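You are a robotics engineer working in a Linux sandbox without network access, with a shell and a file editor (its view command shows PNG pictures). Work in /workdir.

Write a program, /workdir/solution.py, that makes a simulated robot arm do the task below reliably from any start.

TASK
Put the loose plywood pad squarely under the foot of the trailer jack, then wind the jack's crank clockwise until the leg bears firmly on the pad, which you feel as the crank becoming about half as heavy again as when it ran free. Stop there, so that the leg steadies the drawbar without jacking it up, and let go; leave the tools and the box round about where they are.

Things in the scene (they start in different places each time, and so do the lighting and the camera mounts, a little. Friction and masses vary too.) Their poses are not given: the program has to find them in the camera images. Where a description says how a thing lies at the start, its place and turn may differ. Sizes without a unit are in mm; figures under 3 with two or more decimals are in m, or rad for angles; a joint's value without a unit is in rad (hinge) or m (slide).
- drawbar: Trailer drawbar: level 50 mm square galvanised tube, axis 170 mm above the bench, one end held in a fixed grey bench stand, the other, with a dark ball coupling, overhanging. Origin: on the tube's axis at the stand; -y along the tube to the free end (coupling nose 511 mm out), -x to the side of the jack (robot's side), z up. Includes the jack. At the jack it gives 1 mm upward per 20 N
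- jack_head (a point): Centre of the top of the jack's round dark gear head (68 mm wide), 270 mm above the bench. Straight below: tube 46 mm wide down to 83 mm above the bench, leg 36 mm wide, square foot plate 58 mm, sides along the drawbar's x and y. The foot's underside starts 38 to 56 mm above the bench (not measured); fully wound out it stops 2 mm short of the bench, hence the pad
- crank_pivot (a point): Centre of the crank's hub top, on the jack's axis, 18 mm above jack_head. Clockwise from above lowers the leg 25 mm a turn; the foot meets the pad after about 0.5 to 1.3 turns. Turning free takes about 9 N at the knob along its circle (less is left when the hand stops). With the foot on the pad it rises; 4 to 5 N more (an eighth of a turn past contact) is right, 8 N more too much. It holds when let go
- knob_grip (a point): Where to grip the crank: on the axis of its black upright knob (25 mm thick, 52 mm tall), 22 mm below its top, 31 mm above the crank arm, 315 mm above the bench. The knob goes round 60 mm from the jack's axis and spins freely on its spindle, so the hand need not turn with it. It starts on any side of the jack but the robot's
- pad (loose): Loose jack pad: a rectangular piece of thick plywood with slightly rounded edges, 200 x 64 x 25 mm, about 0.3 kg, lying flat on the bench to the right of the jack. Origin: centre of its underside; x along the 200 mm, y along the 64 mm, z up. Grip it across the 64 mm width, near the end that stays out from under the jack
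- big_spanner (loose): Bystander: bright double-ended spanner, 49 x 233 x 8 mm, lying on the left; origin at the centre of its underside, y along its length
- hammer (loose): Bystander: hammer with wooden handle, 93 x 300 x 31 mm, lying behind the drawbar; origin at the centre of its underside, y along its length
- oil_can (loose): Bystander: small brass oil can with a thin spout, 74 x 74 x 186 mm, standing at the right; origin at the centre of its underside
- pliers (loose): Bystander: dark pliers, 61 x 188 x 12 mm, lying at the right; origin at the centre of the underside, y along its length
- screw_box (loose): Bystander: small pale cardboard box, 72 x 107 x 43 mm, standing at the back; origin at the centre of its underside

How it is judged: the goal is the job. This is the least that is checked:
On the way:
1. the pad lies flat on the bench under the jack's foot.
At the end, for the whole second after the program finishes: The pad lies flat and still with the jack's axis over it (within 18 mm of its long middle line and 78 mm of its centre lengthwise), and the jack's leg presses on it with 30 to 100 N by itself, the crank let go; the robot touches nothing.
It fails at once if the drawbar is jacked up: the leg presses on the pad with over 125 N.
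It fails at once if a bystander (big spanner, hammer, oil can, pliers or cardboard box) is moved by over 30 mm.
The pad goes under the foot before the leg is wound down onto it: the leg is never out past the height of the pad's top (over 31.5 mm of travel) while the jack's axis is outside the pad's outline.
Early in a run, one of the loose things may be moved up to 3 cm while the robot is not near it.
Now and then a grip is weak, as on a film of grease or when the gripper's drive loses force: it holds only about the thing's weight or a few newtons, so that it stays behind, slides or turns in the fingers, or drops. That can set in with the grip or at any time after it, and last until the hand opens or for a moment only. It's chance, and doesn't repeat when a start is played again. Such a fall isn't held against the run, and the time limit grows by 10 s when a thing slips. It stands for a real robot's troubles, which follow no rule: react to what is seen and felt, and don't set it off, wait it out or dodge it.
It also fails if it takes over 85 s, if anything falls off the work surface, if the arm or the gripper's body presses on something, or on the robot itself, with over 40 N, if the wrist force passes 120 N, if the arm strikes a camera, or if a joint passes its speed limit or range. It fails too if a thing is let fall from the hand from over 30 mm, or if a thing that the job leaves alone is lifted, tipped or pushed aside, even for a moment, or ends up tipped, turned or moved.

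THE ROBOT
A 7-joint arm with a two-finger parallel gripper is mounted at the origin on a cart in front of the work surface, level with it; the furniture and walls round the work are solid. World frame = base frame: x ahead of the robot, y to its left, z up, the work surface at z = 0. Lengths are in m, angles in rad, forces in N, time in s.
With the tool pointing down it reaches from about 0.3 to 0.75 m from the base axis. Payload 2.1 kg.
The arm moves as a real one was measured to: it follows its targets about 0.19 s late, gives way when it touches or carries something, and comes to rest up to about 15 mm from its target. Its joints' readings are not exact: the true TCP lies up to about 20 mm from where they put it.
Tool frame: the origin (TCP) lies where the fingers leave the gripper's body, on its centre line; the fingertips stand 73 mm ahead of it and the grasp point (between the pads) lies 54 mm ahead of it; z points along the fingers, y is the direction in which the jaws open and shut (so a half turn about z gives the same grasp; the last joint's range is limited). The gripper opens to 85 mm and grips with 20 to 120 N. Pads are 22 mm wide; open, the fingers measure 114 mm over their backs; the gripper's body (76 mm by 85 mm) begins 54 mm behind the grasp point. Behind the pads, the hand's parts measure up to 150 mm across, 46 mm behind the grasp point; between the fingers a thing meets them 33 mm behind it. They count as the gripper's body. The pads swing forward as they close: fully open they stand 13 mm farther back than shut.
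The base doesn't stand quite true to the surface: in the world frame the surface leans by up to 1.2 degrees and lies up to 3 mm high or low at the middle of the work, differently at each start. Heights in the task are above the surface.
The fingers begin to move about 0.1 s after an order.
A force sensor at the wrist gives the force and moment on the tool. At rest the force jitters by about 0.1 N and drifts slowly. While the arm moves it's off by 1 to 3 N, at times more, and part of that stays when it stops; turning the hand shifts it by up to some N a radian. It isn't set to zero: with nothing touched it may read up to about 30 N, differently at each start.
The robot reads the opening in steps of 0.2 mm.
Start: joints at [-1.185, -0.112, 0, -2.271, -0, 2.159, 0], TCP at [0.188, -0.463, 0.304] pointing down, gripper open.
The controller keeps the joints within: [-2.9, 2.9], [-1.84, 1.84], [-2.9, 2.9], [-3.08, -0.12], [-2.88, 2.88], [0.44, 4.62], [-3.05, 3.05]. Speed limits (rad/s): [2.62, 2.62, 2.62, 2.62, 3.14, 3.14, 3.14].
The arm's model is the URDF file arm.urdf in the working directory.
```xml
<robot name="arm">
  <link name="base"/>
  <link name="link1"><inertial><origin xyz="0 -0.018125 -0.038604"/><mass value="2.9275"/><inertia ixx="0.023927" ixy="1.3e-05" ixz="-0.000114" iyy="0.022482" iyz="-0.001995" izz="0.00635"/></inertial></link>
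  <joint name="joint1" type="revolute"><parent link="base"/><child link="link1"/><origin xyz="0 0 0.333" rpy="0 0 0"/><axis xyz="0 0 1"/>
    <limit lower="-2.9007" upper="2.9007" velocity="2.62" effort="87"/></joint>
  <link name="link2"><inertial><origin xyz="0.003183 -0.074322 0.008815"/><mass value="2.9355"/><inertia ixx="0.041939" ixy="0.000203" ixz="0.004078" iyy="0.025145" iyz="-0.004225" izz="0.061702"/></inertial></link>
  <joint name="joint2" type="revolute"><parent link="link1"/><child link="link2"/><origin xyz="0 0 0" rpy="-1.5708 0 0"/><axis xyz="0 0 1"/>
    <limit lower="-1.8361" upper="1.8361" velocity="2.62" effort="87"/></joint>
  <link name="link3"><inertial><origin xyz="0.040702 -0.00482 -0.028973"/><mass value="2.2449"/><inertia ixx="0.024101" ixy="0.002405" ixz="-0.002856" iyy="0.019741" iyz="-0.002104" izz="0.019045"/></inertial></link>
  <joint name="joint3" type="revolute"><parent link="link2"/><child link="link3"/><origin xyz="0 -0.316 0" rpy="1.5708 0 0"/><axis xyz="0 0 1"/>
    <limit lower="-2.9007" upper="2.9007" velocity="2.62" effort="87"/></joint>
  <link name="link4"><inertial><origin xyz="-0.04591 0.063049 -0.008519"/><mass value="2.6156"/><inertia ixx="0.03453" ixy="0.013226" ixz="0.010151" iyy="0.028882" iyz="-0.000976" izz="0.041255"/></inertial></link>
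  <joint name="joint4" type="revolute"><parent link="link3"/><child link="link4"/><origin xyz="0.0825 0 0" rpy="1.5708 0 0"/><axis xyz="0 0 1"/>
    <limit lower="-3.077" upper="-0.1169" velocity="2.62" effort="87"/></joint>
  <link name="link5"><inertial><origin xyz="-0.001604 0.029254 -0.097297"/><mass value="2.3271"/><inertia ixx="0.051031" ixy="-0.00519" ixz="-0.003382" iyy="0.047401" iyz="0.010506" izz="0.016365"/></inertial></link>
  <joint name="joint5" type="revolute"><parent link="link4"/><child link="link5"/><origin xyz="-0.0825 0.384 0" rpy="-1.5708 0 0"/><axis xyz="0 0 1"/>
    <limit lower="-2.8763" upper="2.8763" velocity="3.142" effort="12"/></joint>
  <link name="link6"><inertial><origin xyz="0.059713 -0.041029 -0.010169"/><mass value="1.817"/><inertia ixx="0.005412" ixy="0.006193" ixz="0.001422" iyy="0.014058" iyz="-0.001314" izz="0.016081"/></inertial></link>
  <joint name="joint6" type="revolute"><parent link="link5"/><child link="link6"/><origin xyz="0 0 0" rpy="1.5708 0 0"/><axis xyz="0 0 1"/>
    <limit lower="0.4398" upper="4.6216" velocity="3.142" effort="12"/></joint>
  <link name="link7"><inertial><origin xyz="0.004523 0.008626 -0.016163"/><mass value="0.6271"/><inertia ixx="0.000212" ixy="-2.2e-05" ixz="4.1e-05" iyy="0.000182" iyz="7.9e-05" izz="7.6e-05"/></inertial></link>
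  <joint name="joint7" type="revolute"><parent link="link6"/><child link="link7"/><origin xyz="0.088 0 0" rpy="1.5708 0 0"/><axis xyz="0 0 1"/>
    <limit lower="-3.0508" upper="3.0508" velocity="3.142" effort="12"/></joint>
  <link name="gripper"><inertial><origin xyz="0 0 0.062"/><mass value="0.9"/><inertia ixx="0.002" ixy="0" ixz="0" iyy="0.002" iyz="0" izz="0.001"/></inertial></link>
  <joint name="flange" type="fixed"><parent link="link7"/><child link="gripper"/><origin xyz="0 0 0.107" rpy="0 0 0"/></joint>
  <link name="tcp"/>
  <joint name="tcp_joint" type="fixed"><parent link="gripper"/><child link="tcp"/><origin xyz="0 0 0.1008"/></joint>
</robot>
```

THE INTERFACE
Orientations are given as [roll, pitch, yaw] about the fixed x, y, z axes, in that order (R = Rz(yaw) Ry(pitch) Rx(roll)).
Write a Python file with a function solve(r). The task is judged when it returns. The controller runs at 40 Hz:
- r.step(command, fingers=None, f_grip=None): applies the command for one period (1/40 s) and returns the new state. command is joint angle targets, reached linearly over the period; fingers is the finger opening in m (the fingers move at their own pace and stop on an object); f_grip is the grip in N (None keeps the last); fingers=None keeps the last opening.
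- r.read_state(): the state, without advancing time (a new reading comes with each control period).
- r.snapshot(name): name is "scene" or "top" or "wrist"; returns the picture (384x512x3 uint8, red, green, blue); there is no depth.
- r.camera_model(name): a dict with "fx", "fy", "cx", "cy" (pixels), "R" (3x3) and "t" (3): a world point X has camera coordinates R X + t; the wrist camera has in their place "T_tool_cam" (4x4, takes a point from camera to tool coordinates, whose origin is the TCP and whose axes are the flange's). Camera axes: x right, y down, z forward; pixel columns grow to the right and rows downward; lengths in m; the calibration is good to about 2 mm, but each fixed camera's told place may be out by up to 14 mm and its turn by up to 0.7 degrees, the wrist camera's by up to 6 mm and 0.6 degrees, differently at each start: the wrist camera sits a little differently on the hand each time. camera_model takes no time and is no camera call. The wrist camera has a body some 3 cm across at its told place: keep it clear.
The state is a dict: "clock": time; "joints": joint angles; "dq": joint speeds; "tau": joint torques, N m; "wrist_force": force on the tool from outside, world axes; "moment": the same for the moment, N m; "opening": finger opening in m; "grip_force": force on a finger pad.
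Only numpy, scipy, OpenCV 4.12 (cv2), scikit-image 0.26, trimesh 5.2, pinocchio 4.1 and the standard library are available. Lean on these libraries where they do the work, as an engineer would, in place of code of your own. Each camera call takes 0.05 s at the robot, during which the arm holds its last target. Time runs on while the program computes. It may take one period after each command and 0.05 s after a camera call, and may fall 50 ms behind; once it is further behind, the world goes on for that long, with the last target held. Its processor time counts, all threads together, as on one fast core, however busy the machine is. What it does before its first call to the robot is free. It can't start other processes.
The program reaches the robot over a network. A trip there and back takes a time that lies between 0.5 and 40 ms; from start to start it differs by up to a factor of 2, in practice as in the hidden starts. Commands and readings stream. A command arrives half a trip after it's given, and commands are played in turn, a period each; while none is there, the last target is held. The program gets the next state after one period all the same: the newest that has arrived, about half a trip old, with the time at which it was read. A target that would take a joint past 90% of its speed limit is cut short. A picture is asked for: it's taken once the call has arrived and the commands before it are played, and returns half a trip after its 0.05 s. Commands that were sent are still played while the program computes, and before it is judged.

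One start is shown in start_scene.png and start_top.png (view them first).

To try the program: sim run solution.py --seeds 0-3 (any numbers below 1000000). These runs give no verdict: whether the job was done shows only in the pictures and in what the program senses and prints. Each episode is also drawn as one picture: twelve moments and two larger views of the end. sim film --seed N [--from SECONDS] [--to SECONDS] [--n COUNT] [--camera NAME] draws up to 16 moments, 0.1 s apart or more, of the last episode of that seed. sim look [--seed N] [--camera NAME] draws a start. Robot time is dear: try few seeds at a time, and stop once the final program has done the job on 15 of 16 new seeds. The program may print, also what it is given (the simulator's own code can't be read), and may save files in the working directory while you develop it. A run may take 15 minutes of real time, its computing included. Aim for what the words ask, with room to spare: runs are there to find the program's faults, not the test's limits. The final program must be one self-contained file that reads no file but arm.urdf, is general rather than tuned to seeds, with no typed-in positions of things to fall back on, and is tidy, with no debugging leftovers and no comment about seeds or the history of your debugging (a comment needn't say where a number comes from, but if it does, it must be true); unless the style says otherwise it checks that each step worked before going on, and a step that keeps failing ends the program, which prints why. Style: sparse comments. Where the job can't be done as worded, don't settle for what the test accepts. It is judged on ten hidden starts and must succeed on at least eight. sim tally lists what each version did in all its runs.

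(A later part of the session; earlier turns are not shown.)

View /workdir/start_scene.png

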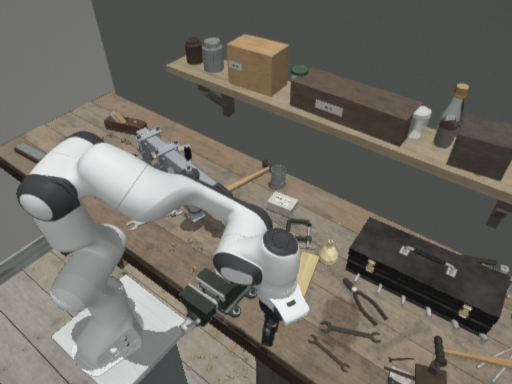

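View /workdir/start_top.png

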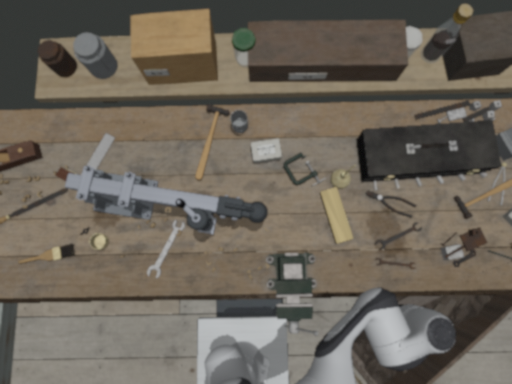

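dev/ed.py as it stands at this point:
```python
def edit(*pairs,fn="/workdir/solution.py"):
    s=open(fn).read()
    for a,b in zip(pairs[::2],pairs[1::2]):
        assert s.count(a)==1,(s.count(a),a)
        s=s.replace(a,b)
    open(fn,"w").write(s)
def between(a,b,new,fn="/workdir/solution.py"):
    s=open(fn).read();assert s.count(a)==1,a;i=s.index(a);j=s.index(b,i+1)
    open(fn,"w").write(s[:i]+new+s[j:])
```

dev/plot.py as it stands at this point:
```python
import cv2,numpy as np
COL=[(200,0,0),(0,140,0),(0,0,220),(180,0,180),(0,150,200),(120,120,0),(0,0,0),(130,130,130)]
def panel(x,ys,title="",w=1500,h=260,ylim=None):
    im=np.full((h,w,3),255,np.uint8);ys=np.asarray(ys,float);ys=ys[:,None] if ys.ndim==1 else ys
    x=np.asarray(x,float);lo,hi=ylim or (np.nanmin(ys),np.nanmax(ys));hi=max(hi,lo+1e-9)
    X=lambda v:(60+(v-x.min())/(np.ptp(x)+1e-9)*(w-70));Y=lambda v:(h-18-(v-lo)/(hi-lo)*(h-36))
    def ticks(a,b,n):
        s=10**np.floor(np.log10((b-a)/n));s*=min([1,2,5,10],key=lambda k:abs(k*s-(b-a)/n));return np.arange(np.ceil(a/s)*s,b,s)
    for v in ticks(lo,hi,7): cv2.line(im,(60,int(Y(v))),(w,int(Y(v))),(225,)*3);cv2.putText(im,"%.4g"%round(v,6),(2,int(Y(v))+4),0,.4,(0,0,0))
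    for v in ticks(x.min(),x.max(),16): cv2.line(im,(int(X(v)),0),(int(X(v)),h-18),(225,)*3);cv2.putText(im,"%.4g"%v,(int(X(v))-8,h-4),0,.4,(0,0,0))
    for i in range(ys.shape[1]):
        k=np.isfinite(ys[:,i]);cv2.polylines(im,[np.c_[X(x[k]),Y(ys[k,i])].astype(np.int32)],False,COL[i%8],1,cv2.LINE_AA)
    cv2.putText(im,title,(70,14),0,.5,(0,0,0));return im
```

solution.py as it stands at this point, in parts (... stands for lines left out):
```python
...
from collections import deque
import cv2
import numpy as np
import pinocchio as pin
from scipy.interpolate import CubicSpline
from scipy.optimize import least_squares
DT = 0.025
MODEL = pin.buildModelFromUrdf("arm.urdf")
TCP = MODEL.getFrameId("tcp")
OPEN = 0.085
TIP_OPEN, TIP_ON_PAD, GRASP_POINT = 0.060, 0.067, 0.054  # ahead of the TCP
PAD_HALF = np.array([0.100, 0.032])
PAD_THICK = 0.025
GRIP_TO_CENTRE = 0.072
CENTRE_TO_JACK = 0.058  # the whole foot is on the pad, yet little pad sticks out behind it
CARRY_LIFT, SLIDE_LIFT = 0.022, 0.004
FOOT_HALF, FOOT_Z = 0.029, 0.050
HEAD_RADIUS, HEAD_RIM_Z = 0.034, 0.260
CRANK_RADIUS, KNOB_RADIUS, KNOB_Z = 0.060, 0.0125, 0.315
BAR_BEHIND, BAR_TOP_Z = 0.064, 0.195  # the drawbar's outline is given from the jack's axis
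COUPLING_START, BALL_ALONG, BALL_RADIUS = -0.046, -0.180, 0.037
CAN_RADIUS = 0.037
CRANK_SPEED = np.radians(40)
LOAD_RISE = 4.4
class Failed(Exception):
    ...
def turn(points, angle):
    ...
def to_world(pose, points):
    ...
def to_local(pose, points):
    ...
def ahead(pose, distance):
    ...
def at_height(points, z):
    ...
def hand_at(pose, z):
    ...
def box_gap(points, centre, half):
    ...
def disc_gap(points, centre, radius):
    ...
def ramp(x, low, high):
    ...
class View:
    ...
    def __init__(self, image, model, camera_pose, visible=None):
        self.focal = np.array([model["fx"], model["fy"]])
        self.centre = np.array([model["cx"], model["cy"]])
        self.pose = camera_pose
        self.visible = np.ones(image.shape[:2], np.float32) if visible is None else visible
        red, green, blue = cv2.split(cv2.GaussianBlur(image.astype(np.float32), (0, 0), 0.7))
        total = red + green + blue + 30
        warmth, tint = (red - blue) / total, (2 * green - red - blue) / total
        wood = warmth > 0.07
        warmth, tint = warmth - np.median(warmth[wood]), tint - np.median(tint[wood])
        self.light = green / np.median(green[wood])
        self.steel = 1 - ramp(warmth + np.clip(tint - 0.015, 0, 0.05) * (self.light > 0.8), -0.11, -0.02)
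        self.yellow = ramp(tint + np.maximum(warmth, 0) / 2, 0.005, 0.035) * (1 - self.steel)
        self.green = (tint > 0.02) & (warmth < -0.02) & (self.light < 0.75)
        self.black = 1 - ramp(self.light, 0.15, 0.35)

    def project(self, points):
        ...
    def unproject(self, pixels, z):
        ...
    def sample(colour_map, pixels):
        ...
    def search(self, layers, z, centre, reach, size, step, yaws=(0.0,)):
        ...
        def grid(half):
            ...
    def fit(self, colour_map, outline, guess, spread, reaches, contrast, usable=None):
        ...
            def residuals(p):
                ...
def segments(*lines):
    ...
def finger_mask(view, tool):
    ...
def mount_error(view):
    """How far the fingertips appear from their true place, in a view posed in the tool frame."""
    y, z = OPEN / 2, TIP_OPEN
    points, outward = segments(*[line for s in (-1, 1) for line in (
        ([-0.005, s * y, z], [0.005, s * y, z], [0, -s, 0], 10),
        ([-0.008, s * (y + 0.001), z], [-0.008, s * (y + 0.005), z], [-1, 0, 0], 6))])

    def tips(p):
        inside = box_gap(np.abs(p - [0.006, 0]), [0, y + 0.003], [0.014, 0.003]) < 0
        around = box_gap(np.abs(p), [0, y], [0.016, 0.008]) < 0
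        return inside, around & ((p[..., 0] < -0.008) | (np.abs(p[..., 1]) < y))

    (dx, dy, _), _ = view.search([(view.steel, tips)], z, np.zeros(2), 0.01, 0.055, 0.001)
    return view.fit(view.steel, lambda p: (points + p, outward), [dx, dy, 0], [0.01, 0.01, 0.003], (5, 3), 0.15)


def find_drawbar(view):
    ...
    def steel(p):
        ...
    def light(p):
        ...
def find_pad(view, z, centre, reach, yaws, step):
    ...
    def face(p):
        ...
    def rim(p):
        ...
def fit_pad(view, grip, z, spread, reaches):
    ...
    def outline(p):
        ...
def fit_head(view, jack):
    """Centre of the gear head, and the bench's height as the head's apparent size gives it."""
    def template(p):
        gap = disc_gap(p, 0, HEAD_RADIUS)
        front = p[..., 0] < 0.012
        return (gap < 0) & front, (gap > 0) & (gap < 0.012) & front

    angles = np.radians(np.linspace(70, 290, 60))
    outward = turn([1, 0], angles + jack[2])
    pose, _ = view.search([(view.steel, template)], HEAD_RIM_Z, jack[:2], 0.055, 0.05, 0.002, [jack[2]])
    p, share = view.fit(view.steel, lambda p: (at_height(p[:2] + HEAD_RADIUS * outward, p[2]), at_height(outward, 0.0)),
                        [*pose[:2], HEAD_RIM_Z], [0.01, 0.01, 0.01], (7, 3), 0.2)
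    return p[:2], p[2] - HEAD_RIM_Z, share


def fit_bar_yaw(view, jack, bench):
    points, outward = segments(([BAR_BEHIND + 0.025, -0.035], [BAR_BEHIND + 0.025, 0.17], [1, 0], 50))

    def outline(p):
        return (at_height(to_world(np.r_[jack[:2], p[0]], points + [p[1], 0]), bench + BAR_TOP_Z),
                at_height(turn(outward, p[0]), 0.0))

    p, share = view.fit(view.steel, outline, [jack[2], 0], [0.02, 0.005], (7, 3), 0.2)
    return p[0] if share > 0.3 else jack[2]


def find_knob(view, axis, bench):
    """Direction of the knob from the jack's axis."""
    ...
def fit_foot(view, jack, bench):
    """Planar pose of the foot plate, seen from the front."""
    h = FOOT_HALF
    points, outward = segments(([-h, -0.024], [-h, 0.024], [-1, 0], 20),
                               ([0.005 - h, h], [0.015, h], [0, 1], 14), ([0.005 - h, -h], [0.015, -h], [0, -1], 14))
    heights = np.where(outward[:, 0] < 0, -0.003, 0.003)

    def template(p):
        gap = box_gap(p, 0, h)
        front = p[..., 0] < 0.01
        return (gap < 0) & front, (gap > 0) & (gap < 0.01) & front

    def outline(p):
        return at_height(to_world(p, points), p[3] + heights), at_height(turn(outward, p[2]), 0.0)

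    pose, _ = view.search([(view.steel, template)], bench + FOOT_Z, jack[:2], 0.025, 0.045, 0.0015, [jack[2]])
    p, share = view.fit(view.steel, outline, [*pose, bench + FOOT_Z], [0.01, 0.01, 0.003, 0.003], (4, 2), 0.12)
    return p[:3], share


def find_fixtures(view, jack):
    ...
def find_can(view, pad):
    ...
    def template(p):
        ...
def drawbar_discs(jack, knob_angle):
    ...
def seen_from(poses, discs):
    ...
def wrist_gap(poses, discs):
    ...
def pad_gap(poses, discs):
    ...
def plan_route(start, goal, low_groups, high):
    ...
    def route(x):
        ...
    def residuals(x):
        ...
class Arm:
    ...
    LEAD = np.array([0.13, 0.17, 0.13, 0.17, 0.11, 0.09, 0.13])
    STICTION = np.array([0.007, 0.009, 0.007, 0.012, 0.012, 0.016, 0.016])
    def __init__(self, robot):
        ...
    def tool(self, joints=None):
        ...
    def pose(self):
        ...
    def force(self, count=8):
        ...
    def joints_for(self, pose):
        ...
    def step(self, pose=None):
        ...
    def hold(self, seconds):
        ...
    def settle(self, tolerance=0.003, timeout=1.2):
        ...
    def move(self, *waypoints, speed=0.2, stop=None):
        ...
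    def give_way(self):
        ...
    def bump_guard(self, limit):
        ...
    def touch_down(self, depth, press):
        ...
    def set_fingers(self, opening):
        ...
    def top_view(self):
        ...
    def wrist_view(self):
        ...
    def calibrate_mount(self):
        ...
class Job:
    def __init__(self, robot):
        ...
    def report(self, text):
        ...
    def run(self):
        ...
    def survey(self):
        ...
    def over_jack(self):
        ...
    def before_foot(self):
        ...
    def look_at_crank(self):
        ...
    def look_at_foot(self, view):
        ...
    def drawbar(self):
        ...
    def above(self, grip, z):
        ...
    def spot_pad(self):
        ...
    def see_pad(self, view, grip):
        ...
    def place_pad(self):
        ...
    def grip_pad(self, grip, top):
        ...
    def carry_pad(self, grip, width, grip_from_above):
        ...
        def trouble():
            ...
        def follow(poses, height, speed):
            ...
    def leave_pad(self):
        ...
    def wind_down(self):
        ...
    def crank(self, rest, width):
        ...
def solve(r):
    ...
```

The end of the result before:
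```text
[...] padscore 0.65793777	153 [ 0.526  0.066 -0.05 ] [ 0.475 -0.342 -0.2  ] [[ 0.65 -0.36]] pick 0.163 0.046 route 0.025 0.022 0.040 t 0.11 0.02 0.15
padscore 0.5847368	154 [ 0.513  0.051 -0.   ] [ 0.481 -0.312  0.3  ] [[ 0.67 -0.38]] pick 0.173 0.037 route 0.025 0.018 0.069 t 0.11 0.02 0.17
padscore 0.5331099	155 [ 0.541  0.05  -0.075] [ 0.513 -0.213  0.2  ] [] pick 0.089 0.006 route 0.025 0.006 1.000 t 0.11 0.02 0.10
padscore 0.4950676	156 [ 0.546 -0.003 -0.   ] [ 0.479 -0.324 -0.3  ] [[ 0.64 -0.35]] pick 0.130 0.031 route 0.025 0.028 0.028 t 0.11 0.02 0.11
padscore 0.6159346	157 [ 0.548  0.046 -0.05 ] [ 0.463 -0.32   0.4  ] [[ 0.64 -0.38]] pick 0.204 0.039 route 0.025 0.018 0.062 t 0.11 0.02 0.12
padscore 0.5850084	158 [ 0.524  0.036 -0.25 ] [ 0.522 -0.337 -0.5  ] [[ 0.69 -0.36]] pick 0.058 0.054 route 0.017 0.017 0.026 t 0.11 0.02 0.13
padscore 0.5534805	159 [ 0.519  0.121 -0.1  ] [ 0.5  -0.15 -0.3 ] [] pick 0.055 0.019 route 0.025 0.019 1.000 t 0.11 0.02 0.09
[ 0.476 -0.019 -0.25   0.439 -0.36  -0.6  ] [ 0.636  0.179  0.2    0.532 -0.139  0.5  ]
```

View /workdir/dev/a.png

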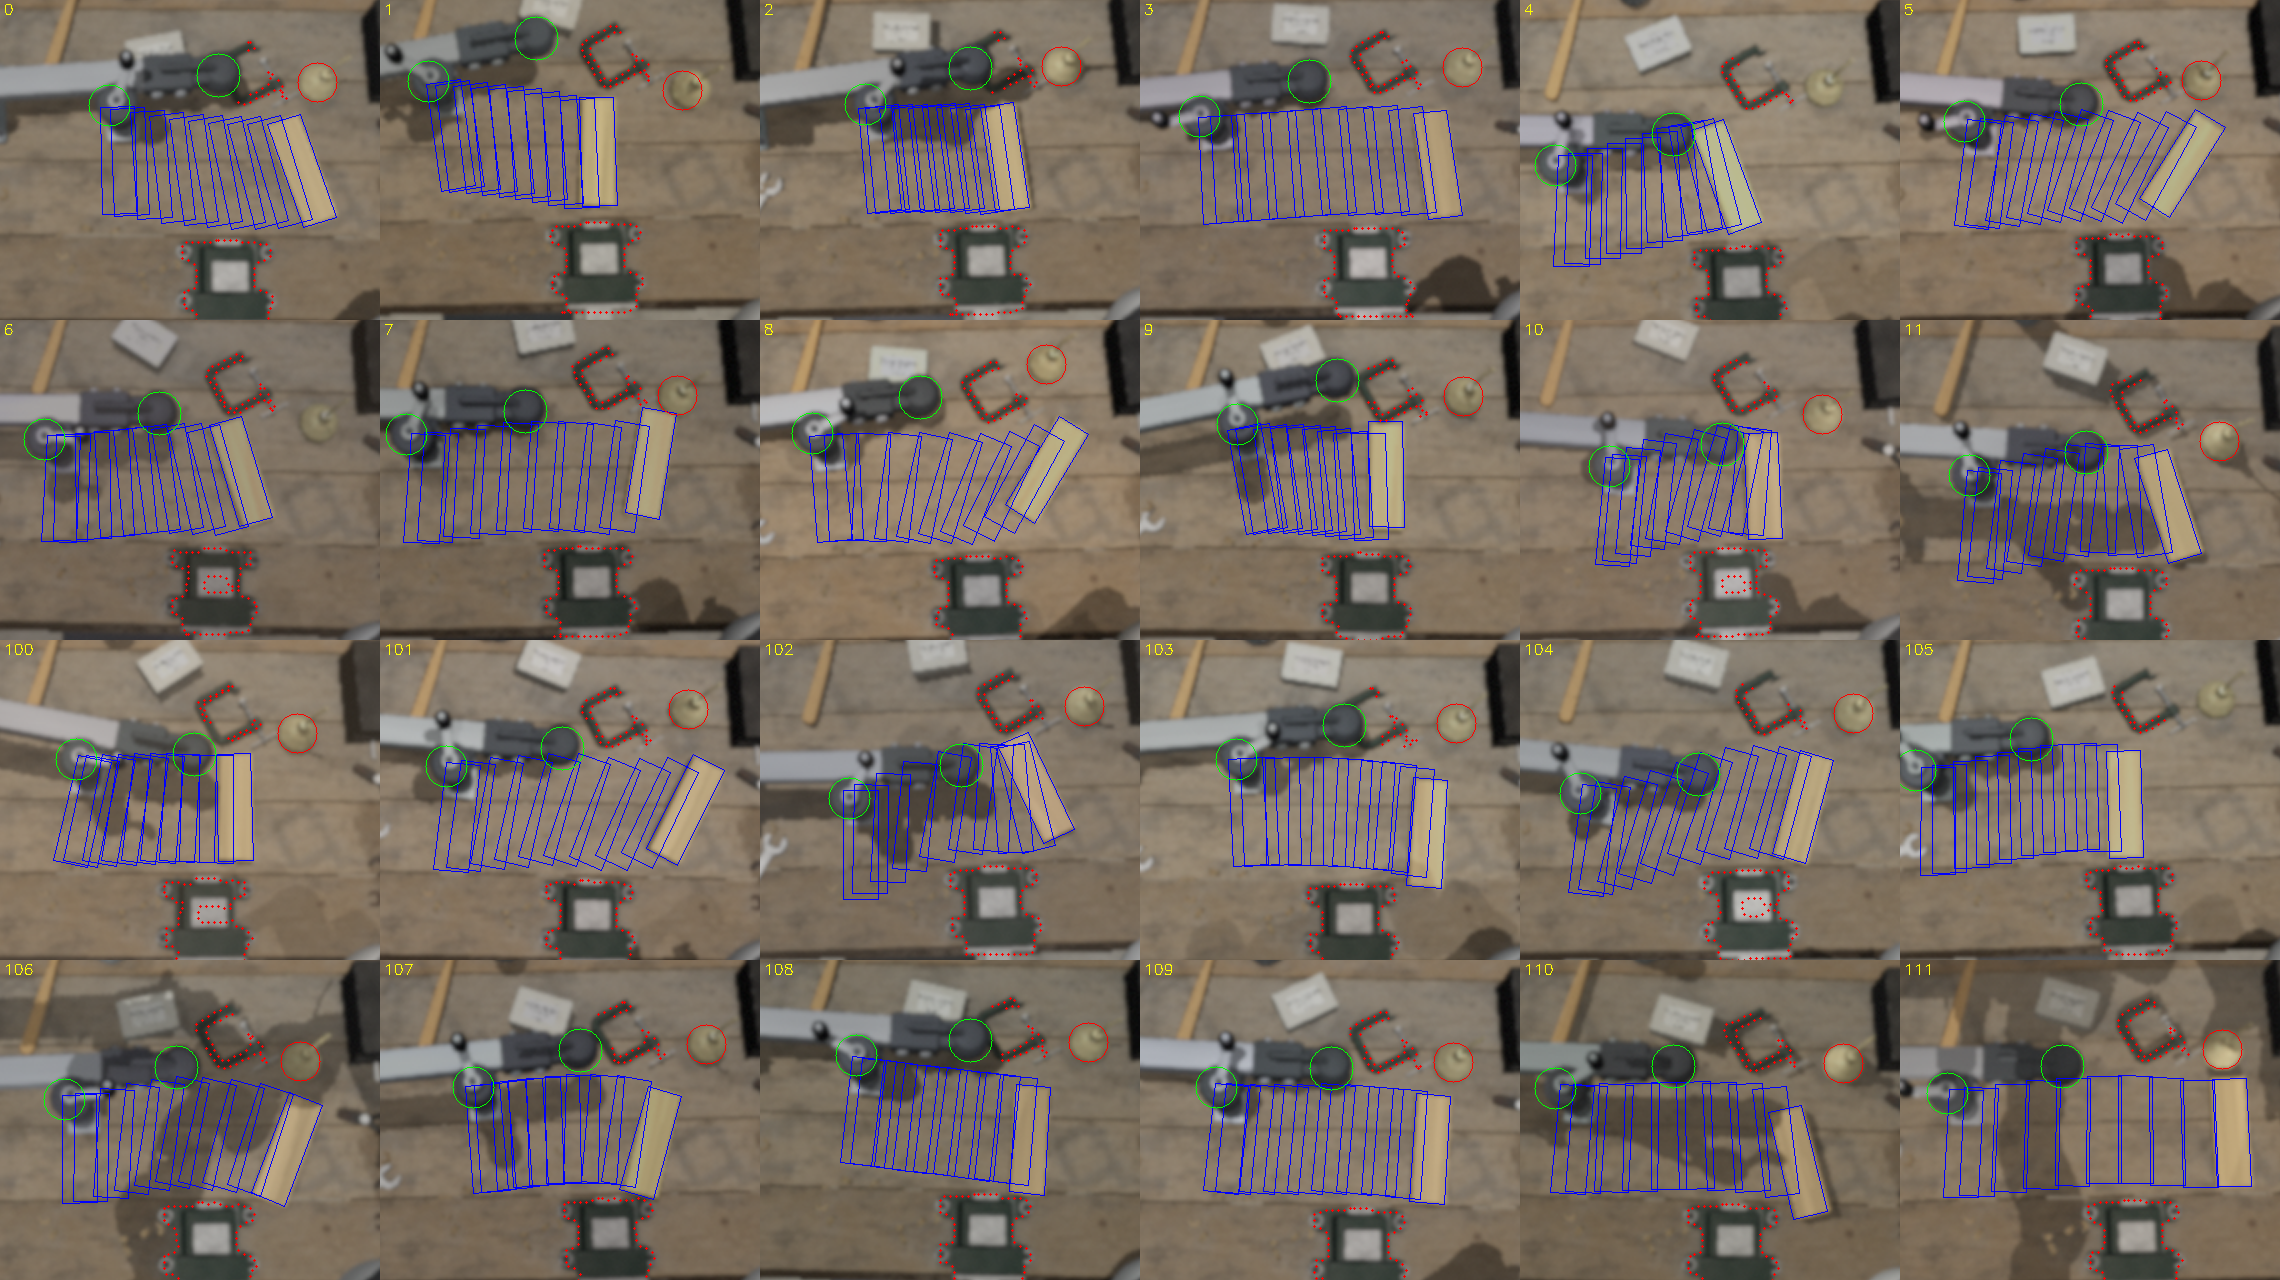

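```bash
cd /workdir; cat > dev/t_w.py <<'E'
import sys;sys.path.insert(0,".")
from solution import *
import pickle,glob,time
np.set_printoptions(precision=4,suppress=True)
d=pickle.load(open("dev/ex1.pkl","rb"));P=d["pics"];M=d["ms"]["wrist"];mount=M["T_tool_cam"].copy();data=MODEL.createData()
E=[]
for i in [3,6,9,12]+list(range(13,33)):
    e,s=mount_error(View(cv2.imread(f"pics/look_{i}.png")[...,::-1],M,mount));E.append(e);print(i,e*1e3,round(s,2))
print("mean",np.mean(E,0)*1e3,np.std(E,0)*1e3)
for p in P: print(*mount_error(View(p["wrist"],M,mount)))
mount[:3,3]-=mount_error(View(P[2]["wrist"],M,mount))[0]
def V(i):
    pin.framesForwardKinematics(MODEL,data,P[i]["q"]);T=data.oMf[TCP].homogeneous
    v=View(P[i]["wrist"],M,T@mount);v.visible=finger_mask(v,T);return v
j=np.array([.51,.03,-.11])
for i in(5,6):
    t=time.time();v=V(i);a,b,s=fit_head(v,j);print(i,a,b,s,fit_bar_yaw(v,np.r_[a,j[2]],b),find_knob(v,a,b),time.time()-t)
for i in(2,4): print(fit_foot(V(i),np.r_[a,-.085],0))
for i in(0,1,4):
    t=time.time();v=V(i);p=find_pad(v,.025,np.array([.5,-.25]),.06,np.arange(-.4,.41,.04),.003);print(p,fit_pad(v,ahead(p,-.072),.025,[.01,.01,.05,.01],(6,3)),time.time()-t)
E
OMP_NUM_THREADS=1 python dev/t_w.py
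```

```text
3 [ 2.9895 -3.9026 -0.0402] 0.47
6 [2.4584 6.2339 0.0076] 0.5
9 [ 1.0569 -1.0141 -4.2068] 0.91
12 [ 0.1686  2.3969 -0.0616] 0.41
13 [-6.5976 -2.0065 -6.0242] 0.69
14 [-7.0862 -1.5856 -3.007 ] 0.84
15 [ 1.5104 -4.9501 -0.0202] 0.5
16 [-2.7085  1.5585 -6.2018] 0.94
17 [ 1.98    0.0586 -0.0404] 0.56
18 [-0.2049 -0.1967  0.035 ] 0.5
19 [ 0.1749  3.6989 -2.0181] 0.97
20 [ 1.4238 -1.8716 -2.7316] 0.94
21 [-0.8066  3.7383  0.001 ] 0.5
22 [ 0.17   -0.5453  0.0099] 0.47
23 [2.4526 0.6575 0.0232] 0.5
24 [0.0387 8.5626 0.0105] 0.5
25 [3.7441 3.8529 0.0396] 0.5
26 [-2.1147 -1.888  -0.0323] 0.5
27 [4.0869 2.2228 0.0219] 0.47
28 [1.0227 1.5189 0.0124] 0.53
29 [-0.0049 -2.1553 -0.0456] 0.5
30 [-1.5398 -2.126  -0.0223] 0.56
31 [-0.7973 -0.7555 -3.2441] 0.97
32 [ 2.7738 -3.7882 -0.0274] 0.44
mean [ 0.1746  0.3214 -1.1484] [2.7265 3.2071 1.957 ]
[ 0.0001  0.0037 -0.0029] 0.96875
[ 0.0001  0.0037 -0.0028] 0.96875
[ 0.0001  0.0037 -0.0029] 0.96875
[ 0.0002  0.0038 -0.0027] 0.9375
[ 0.0002  0.0037 -0.0026] 0.71875
[-0.0126  0.004   0.0001] 0.1875
[-0.      0.0037 -0.0025] 0.84375
5 [0.5115 0.0074] -0.05701770492326935 0.26666666666666666 -0.11 None 0.018603801727294922
6 [0.5256 0.0064] 0.0013261439937833908 0.85 -0.08334992860939545 0.08194988464246518 0.017826318740844727
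(array([ 0.5218,  0.0148, -0.0853]), np.float64(1.0))
(array([ 0.5247,  0.0101, -0.0848]), np.float64(1.0))
padscore 0.6753034
[ 0.503 -0.268 -0.   ] (array([ 0.4274, -0.2683, -0.01  ]), np.float64(0.0394578993021723), np.float64(0.9622641509433962)) 0.05480670928955078
padscore 0.6416509
[ 0.494 -0.268 -0.04 ] (array([ 0.417 , -0.2604, -0.0061]), np.float64(0.04599755758322867), np.float64(0.6226415094339622)) 0.05631518363952637
padscore 0.41813254
[ 0.506 -0.286 -0.04 ] (array([ 0.4207, -0.2609, -0.0073]), np.float64(0.06236277289615068), np.float64(0.7547169811320755)) 0.05420851707458496
```

```bash
cd /workdir; cat > dev/e2.py <<'E'
from ed import *
edit("        self.steel = 1 -","        self.cool = (blue - red) / np.median((red - blue)[wood])\n        self.steel = 1 -",
"view.fit(view.steel, lambda p: (points + p","view.fit(view.cool, lambda p: (points + p",
"view.fit(view.steel, lambda p: (at_height","view.fit(view.cool, lambda p: (at_height",
"view.fit(view.steel, outline, [jack[2]","view.fit(view.cool, outline, [jack[2]",
"view.fit(view.steel, outline, [*pose","view.fit(view.cool, outline, [*pose")
E
python dev/e2.py; OMP_NUM_THREADS=1 python dev/t_w.py | tail -20
cat > dev/wrap.py <<'E'

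import pickle as _p, time as _t, traceback as _tb
class _Rec:
    def __init__(s,r): s.r=r;s.log=[];s.pics=[];s.st=None;s.hook=None
    def read_state(s): s.st=s.r.read_state();return s.st
    def camera_model(s,n): return s.r.camera_model(n)
    def step(s,c,f=None,g=None):
        if s.hook: f,g=s.hook(f,g)
        s.st=s.r.step(c,f,g);a=s.job.arm;s.log.append((np.array(c),s.st,a.target.copy(),f,s.job.turned));return s.st
    def snapshot(s,n):
        im=s.r.snapshot(n);s.pics.append(dict(name=n,im=im,q=s.st["joints"],t=s.st["clock"],mount=s.job.arm.mount.copy(),jack=getattr(s.job,"jack",None)));return im
def solve(r):
    cv2.setNumThreads(1)
    R=_Rec(r);job=R.job=Job(R)
    crank=job.crank
    def crank2(*a):
        R.snapshot("scene");R.snapshot("wrist");R.rest=a[0];ok=crank(*a);R.snapshot("scene");R.snapshot("wrist");return ok
    job.crank=crank2
    if "_inject" in globals(): _inject(R,job)
    try:
        job.run();job.report("done")
    except Failed as e: job.report(f"giving up: {e}")
    except Exception: print(_tb.format_exc())
    R.snapshot("scene");R.snapshot("wrist")
    fn=f"/workdir/dev/rec_{_t.time_ns()}.pkl"
    _p.dump(dict(log=R.log,pics=R.pics,ms={c:r.camera_model(c) for c in("top","scene","wrist")},drags=job.drags,jack=job.jack,rest=getattr(R,"rest",None)),open(fn,"wb"));print(fn)
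E
cat > dev/go.sh <<'E'
cd /workdir; cat solution.py dev/wrap.py $2 > dev/rec.py; sim run dev/rec.py --seeds $1 > dev/out.txt; cat dev/out.txt
python - <<'P'
import re,os
t=open('/workdir/dev/out.txt').read()
for blk in re.split(r'(?m)^(?=seed \d+:)',t):
    m=re.match(r'seed (\d+):.*?(/workdir/dev/rec_\d+.pkl)',blk,re.S)
    if m: os.rename(m[2],f'/workdir/dev/run_{m[1]}.pkl')
P
E
bash dev/go.sh 3
```

```text
31 [-0.1192 -0.6342 -1.225 ] 1.0
32 [ 2.857  -3.0462 -0.0097] 0.5
mean [-0.0044  0.7138 -0.8964] [2.8209 2.7281 2.507 ]
[ 0.0009  0.0039 -0.0005] 1.0
[ 0.001   0.0038 -0.0002] 1.0
[ 0.0009  0.0039 -0.0006] 1.0
[ 0.0009  0.0039 -0.0005] 1.0
[ 0.0009  0.0039 -0.0004] 0.90625
[-0.0127  0.004   0.0001] 0.1875
[ 0.0007  0.0038 -0.0004] 0.90625
5 [0.5123 0.0068] -0.0676278780032947 0.26666666666666666 -0.11 None 0.019886016845703125
6 [0.5243 0.0071] 0.007159488874122821 0.8333333333333334 -0.08480572039780512 0.0776564196860331 0.02154374122619629
(array([ 0.5209,  0.015 , -0.0856]), np.float64(1.0))
(array([ 0.5228,  0.0104, -0.0852]), np.float64(1.0))
padscore 0.66512394
[ 0.503 -0.268 -0.   ] (array([ 0.4266, -0.2681, -0.01  ]), np.float64(0.041672144072088683), np.float64(0.9622641509433962)) 0.06181955337524414
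padscore 0.64566714
[ 0.491 -0.268 -0.04 ] (array([ 0.4161, -0.2603, -0.0095]), np.float64(0.04812744937548968), np.float64(0.5849056603773585)) 0.06203746795654297
padscore 0.41379958
[ 0.503 -0.289 -0.04 ] (array([ 0.4194, -0.2607, -0.0074]), np.float64(0.06442518251026566), np.float64(0.7358490566037735)) 0.06169557571411133
seed 3: ran (46.43 s, 0.35 s of it while the program computed)
  peaks (forces smoothed over 0.04 s; joint_speed as a share of its limit): {'wrist_N': 20.02, 'joint_speed': 0.84}
  printed:
      4.2 s  head [0.5551 0.08  ] 0.0096 0.87 knob 1.8506355257656644
    mount [-0.0025 -0.     -0.0051] 0.96875
      6.9 s  foot [0.5734 0.0885 0.0917] 0.88
      6.9 s  jack at [0.5734 0.0885 0.0917], top offset [0.0314 0.0085 0.    ]
    padscore 0.59106517
    padscore 0.4807458
      9.3 s  pad [ 0.4499 -0.3522  0.1093] 0.0378 0.95
     11.0 s  close pad [ 0.4449 -0.3474  0.1159] 0.0279 0.48
     13.6 s  route split 13 can [[ 0.706 -0.382  0.037]] gaps 0.025 0.024 0.052 width 0.062015
     18.5 s  touch at 0.0030
     21.8 s  touch at 0.0003
     24.7 s  foot [0.5668 0.087  0.0925] 0.96
    padscore 0.41318905
     24.7 s  pad [0.4353 0.0721 0.1046] 0.0346 0.49
     24.7 s  foot is 60 mm along and 1.1 mm across the pad, skew 0.7 deg
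     27.9 s  head [0.5547 0.0809] 0.0026 0.87 knob 1.814673145879794
     31.5 s  knob width 0.023393 force [-0.2  1.4  2.1]
     42.0 s  stopped after 1.11 turns: free 9.8 N, now 13.6 N
     44.9 s  done
    /workdir/dev/rec_1799225266643130706.pkl
seed 3 drawn, picture: /workdir/pics/film_16_3.png
1 run
```

```bash
cd /workdir; cat > dev/show.py <<'E'
import sys;sys.path[:0]=[".","dev"]
from solution import *;from plot import *;import pickle
data=MODEL.createData()
def fk(q): pin.framesForwardKinematics(MODEL,data,q);return data.oMf[TCP].homogeneous
def load(n): return pickle.load(open(f"dev/run_{n}.pkl","rb"))
def arrays(d):
    L=d["log"];G=lambda k:np.array([l[1][k] for l in L]);T=np.array([fk(q) for q in G("joints")])
    p=T[:,:3,3]+.054*(T[:,:3,2]+[0,0,1]);return G,T,p,np.array([l[2] for l in L]),np.array([l[4] for l in L])
if __name__=="__main__":
    d=load(sys.argv[1]);G,T,p,tg,turned=arrays(d);t=G("clock");tg=np.vstack([tg[:1]]*3+[tg[:-3]])
    f=G("wrist_force");dr=np.array(d["drags"]) if d["drags"] else np.array([[0,0],[1,1.]])
    cv2.imwrite("dev/a.png",np.vstack([panel(t,tg[:,:3],"target",w=2000,h=180),panel(t,(p-tg[:,:3])*1e3,"pos err",w=2000),panel(t,np.c_[T[:,0,2],T[:,1,2],np.arctan2(T[:,1,0],T[:,0,0])-tg[:,3]],"tilt",w=2000,h=200),panel(t,f-f[0],"f",w=2000),panel(t,G("dq"),"dq",w=2000,h=200),panel(t,np.c_[G("opening")*1e3,G("grip_force")],"open,grip",w=2000,h=150),panel(np.degrees(dr[:,0]),dr[:,1],"drag",w=2000,h=350)]))
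    ims=[p["im"][...,::-1] for p in d["pics"] if p["name"]=="wrist"]
    while len(ims)%4: ims.append(ims[0]*0)
    cv2.imwrite("dev/b.png",np.vstack([np.hstack(ims[i:i+4]) for i in range(0,len(ims),4)]))
E
python dev/show.py 3
```

View /workdir/dev/a.png

View /workdir/dev/b.png

View /workdir/pics/film_16_3.png

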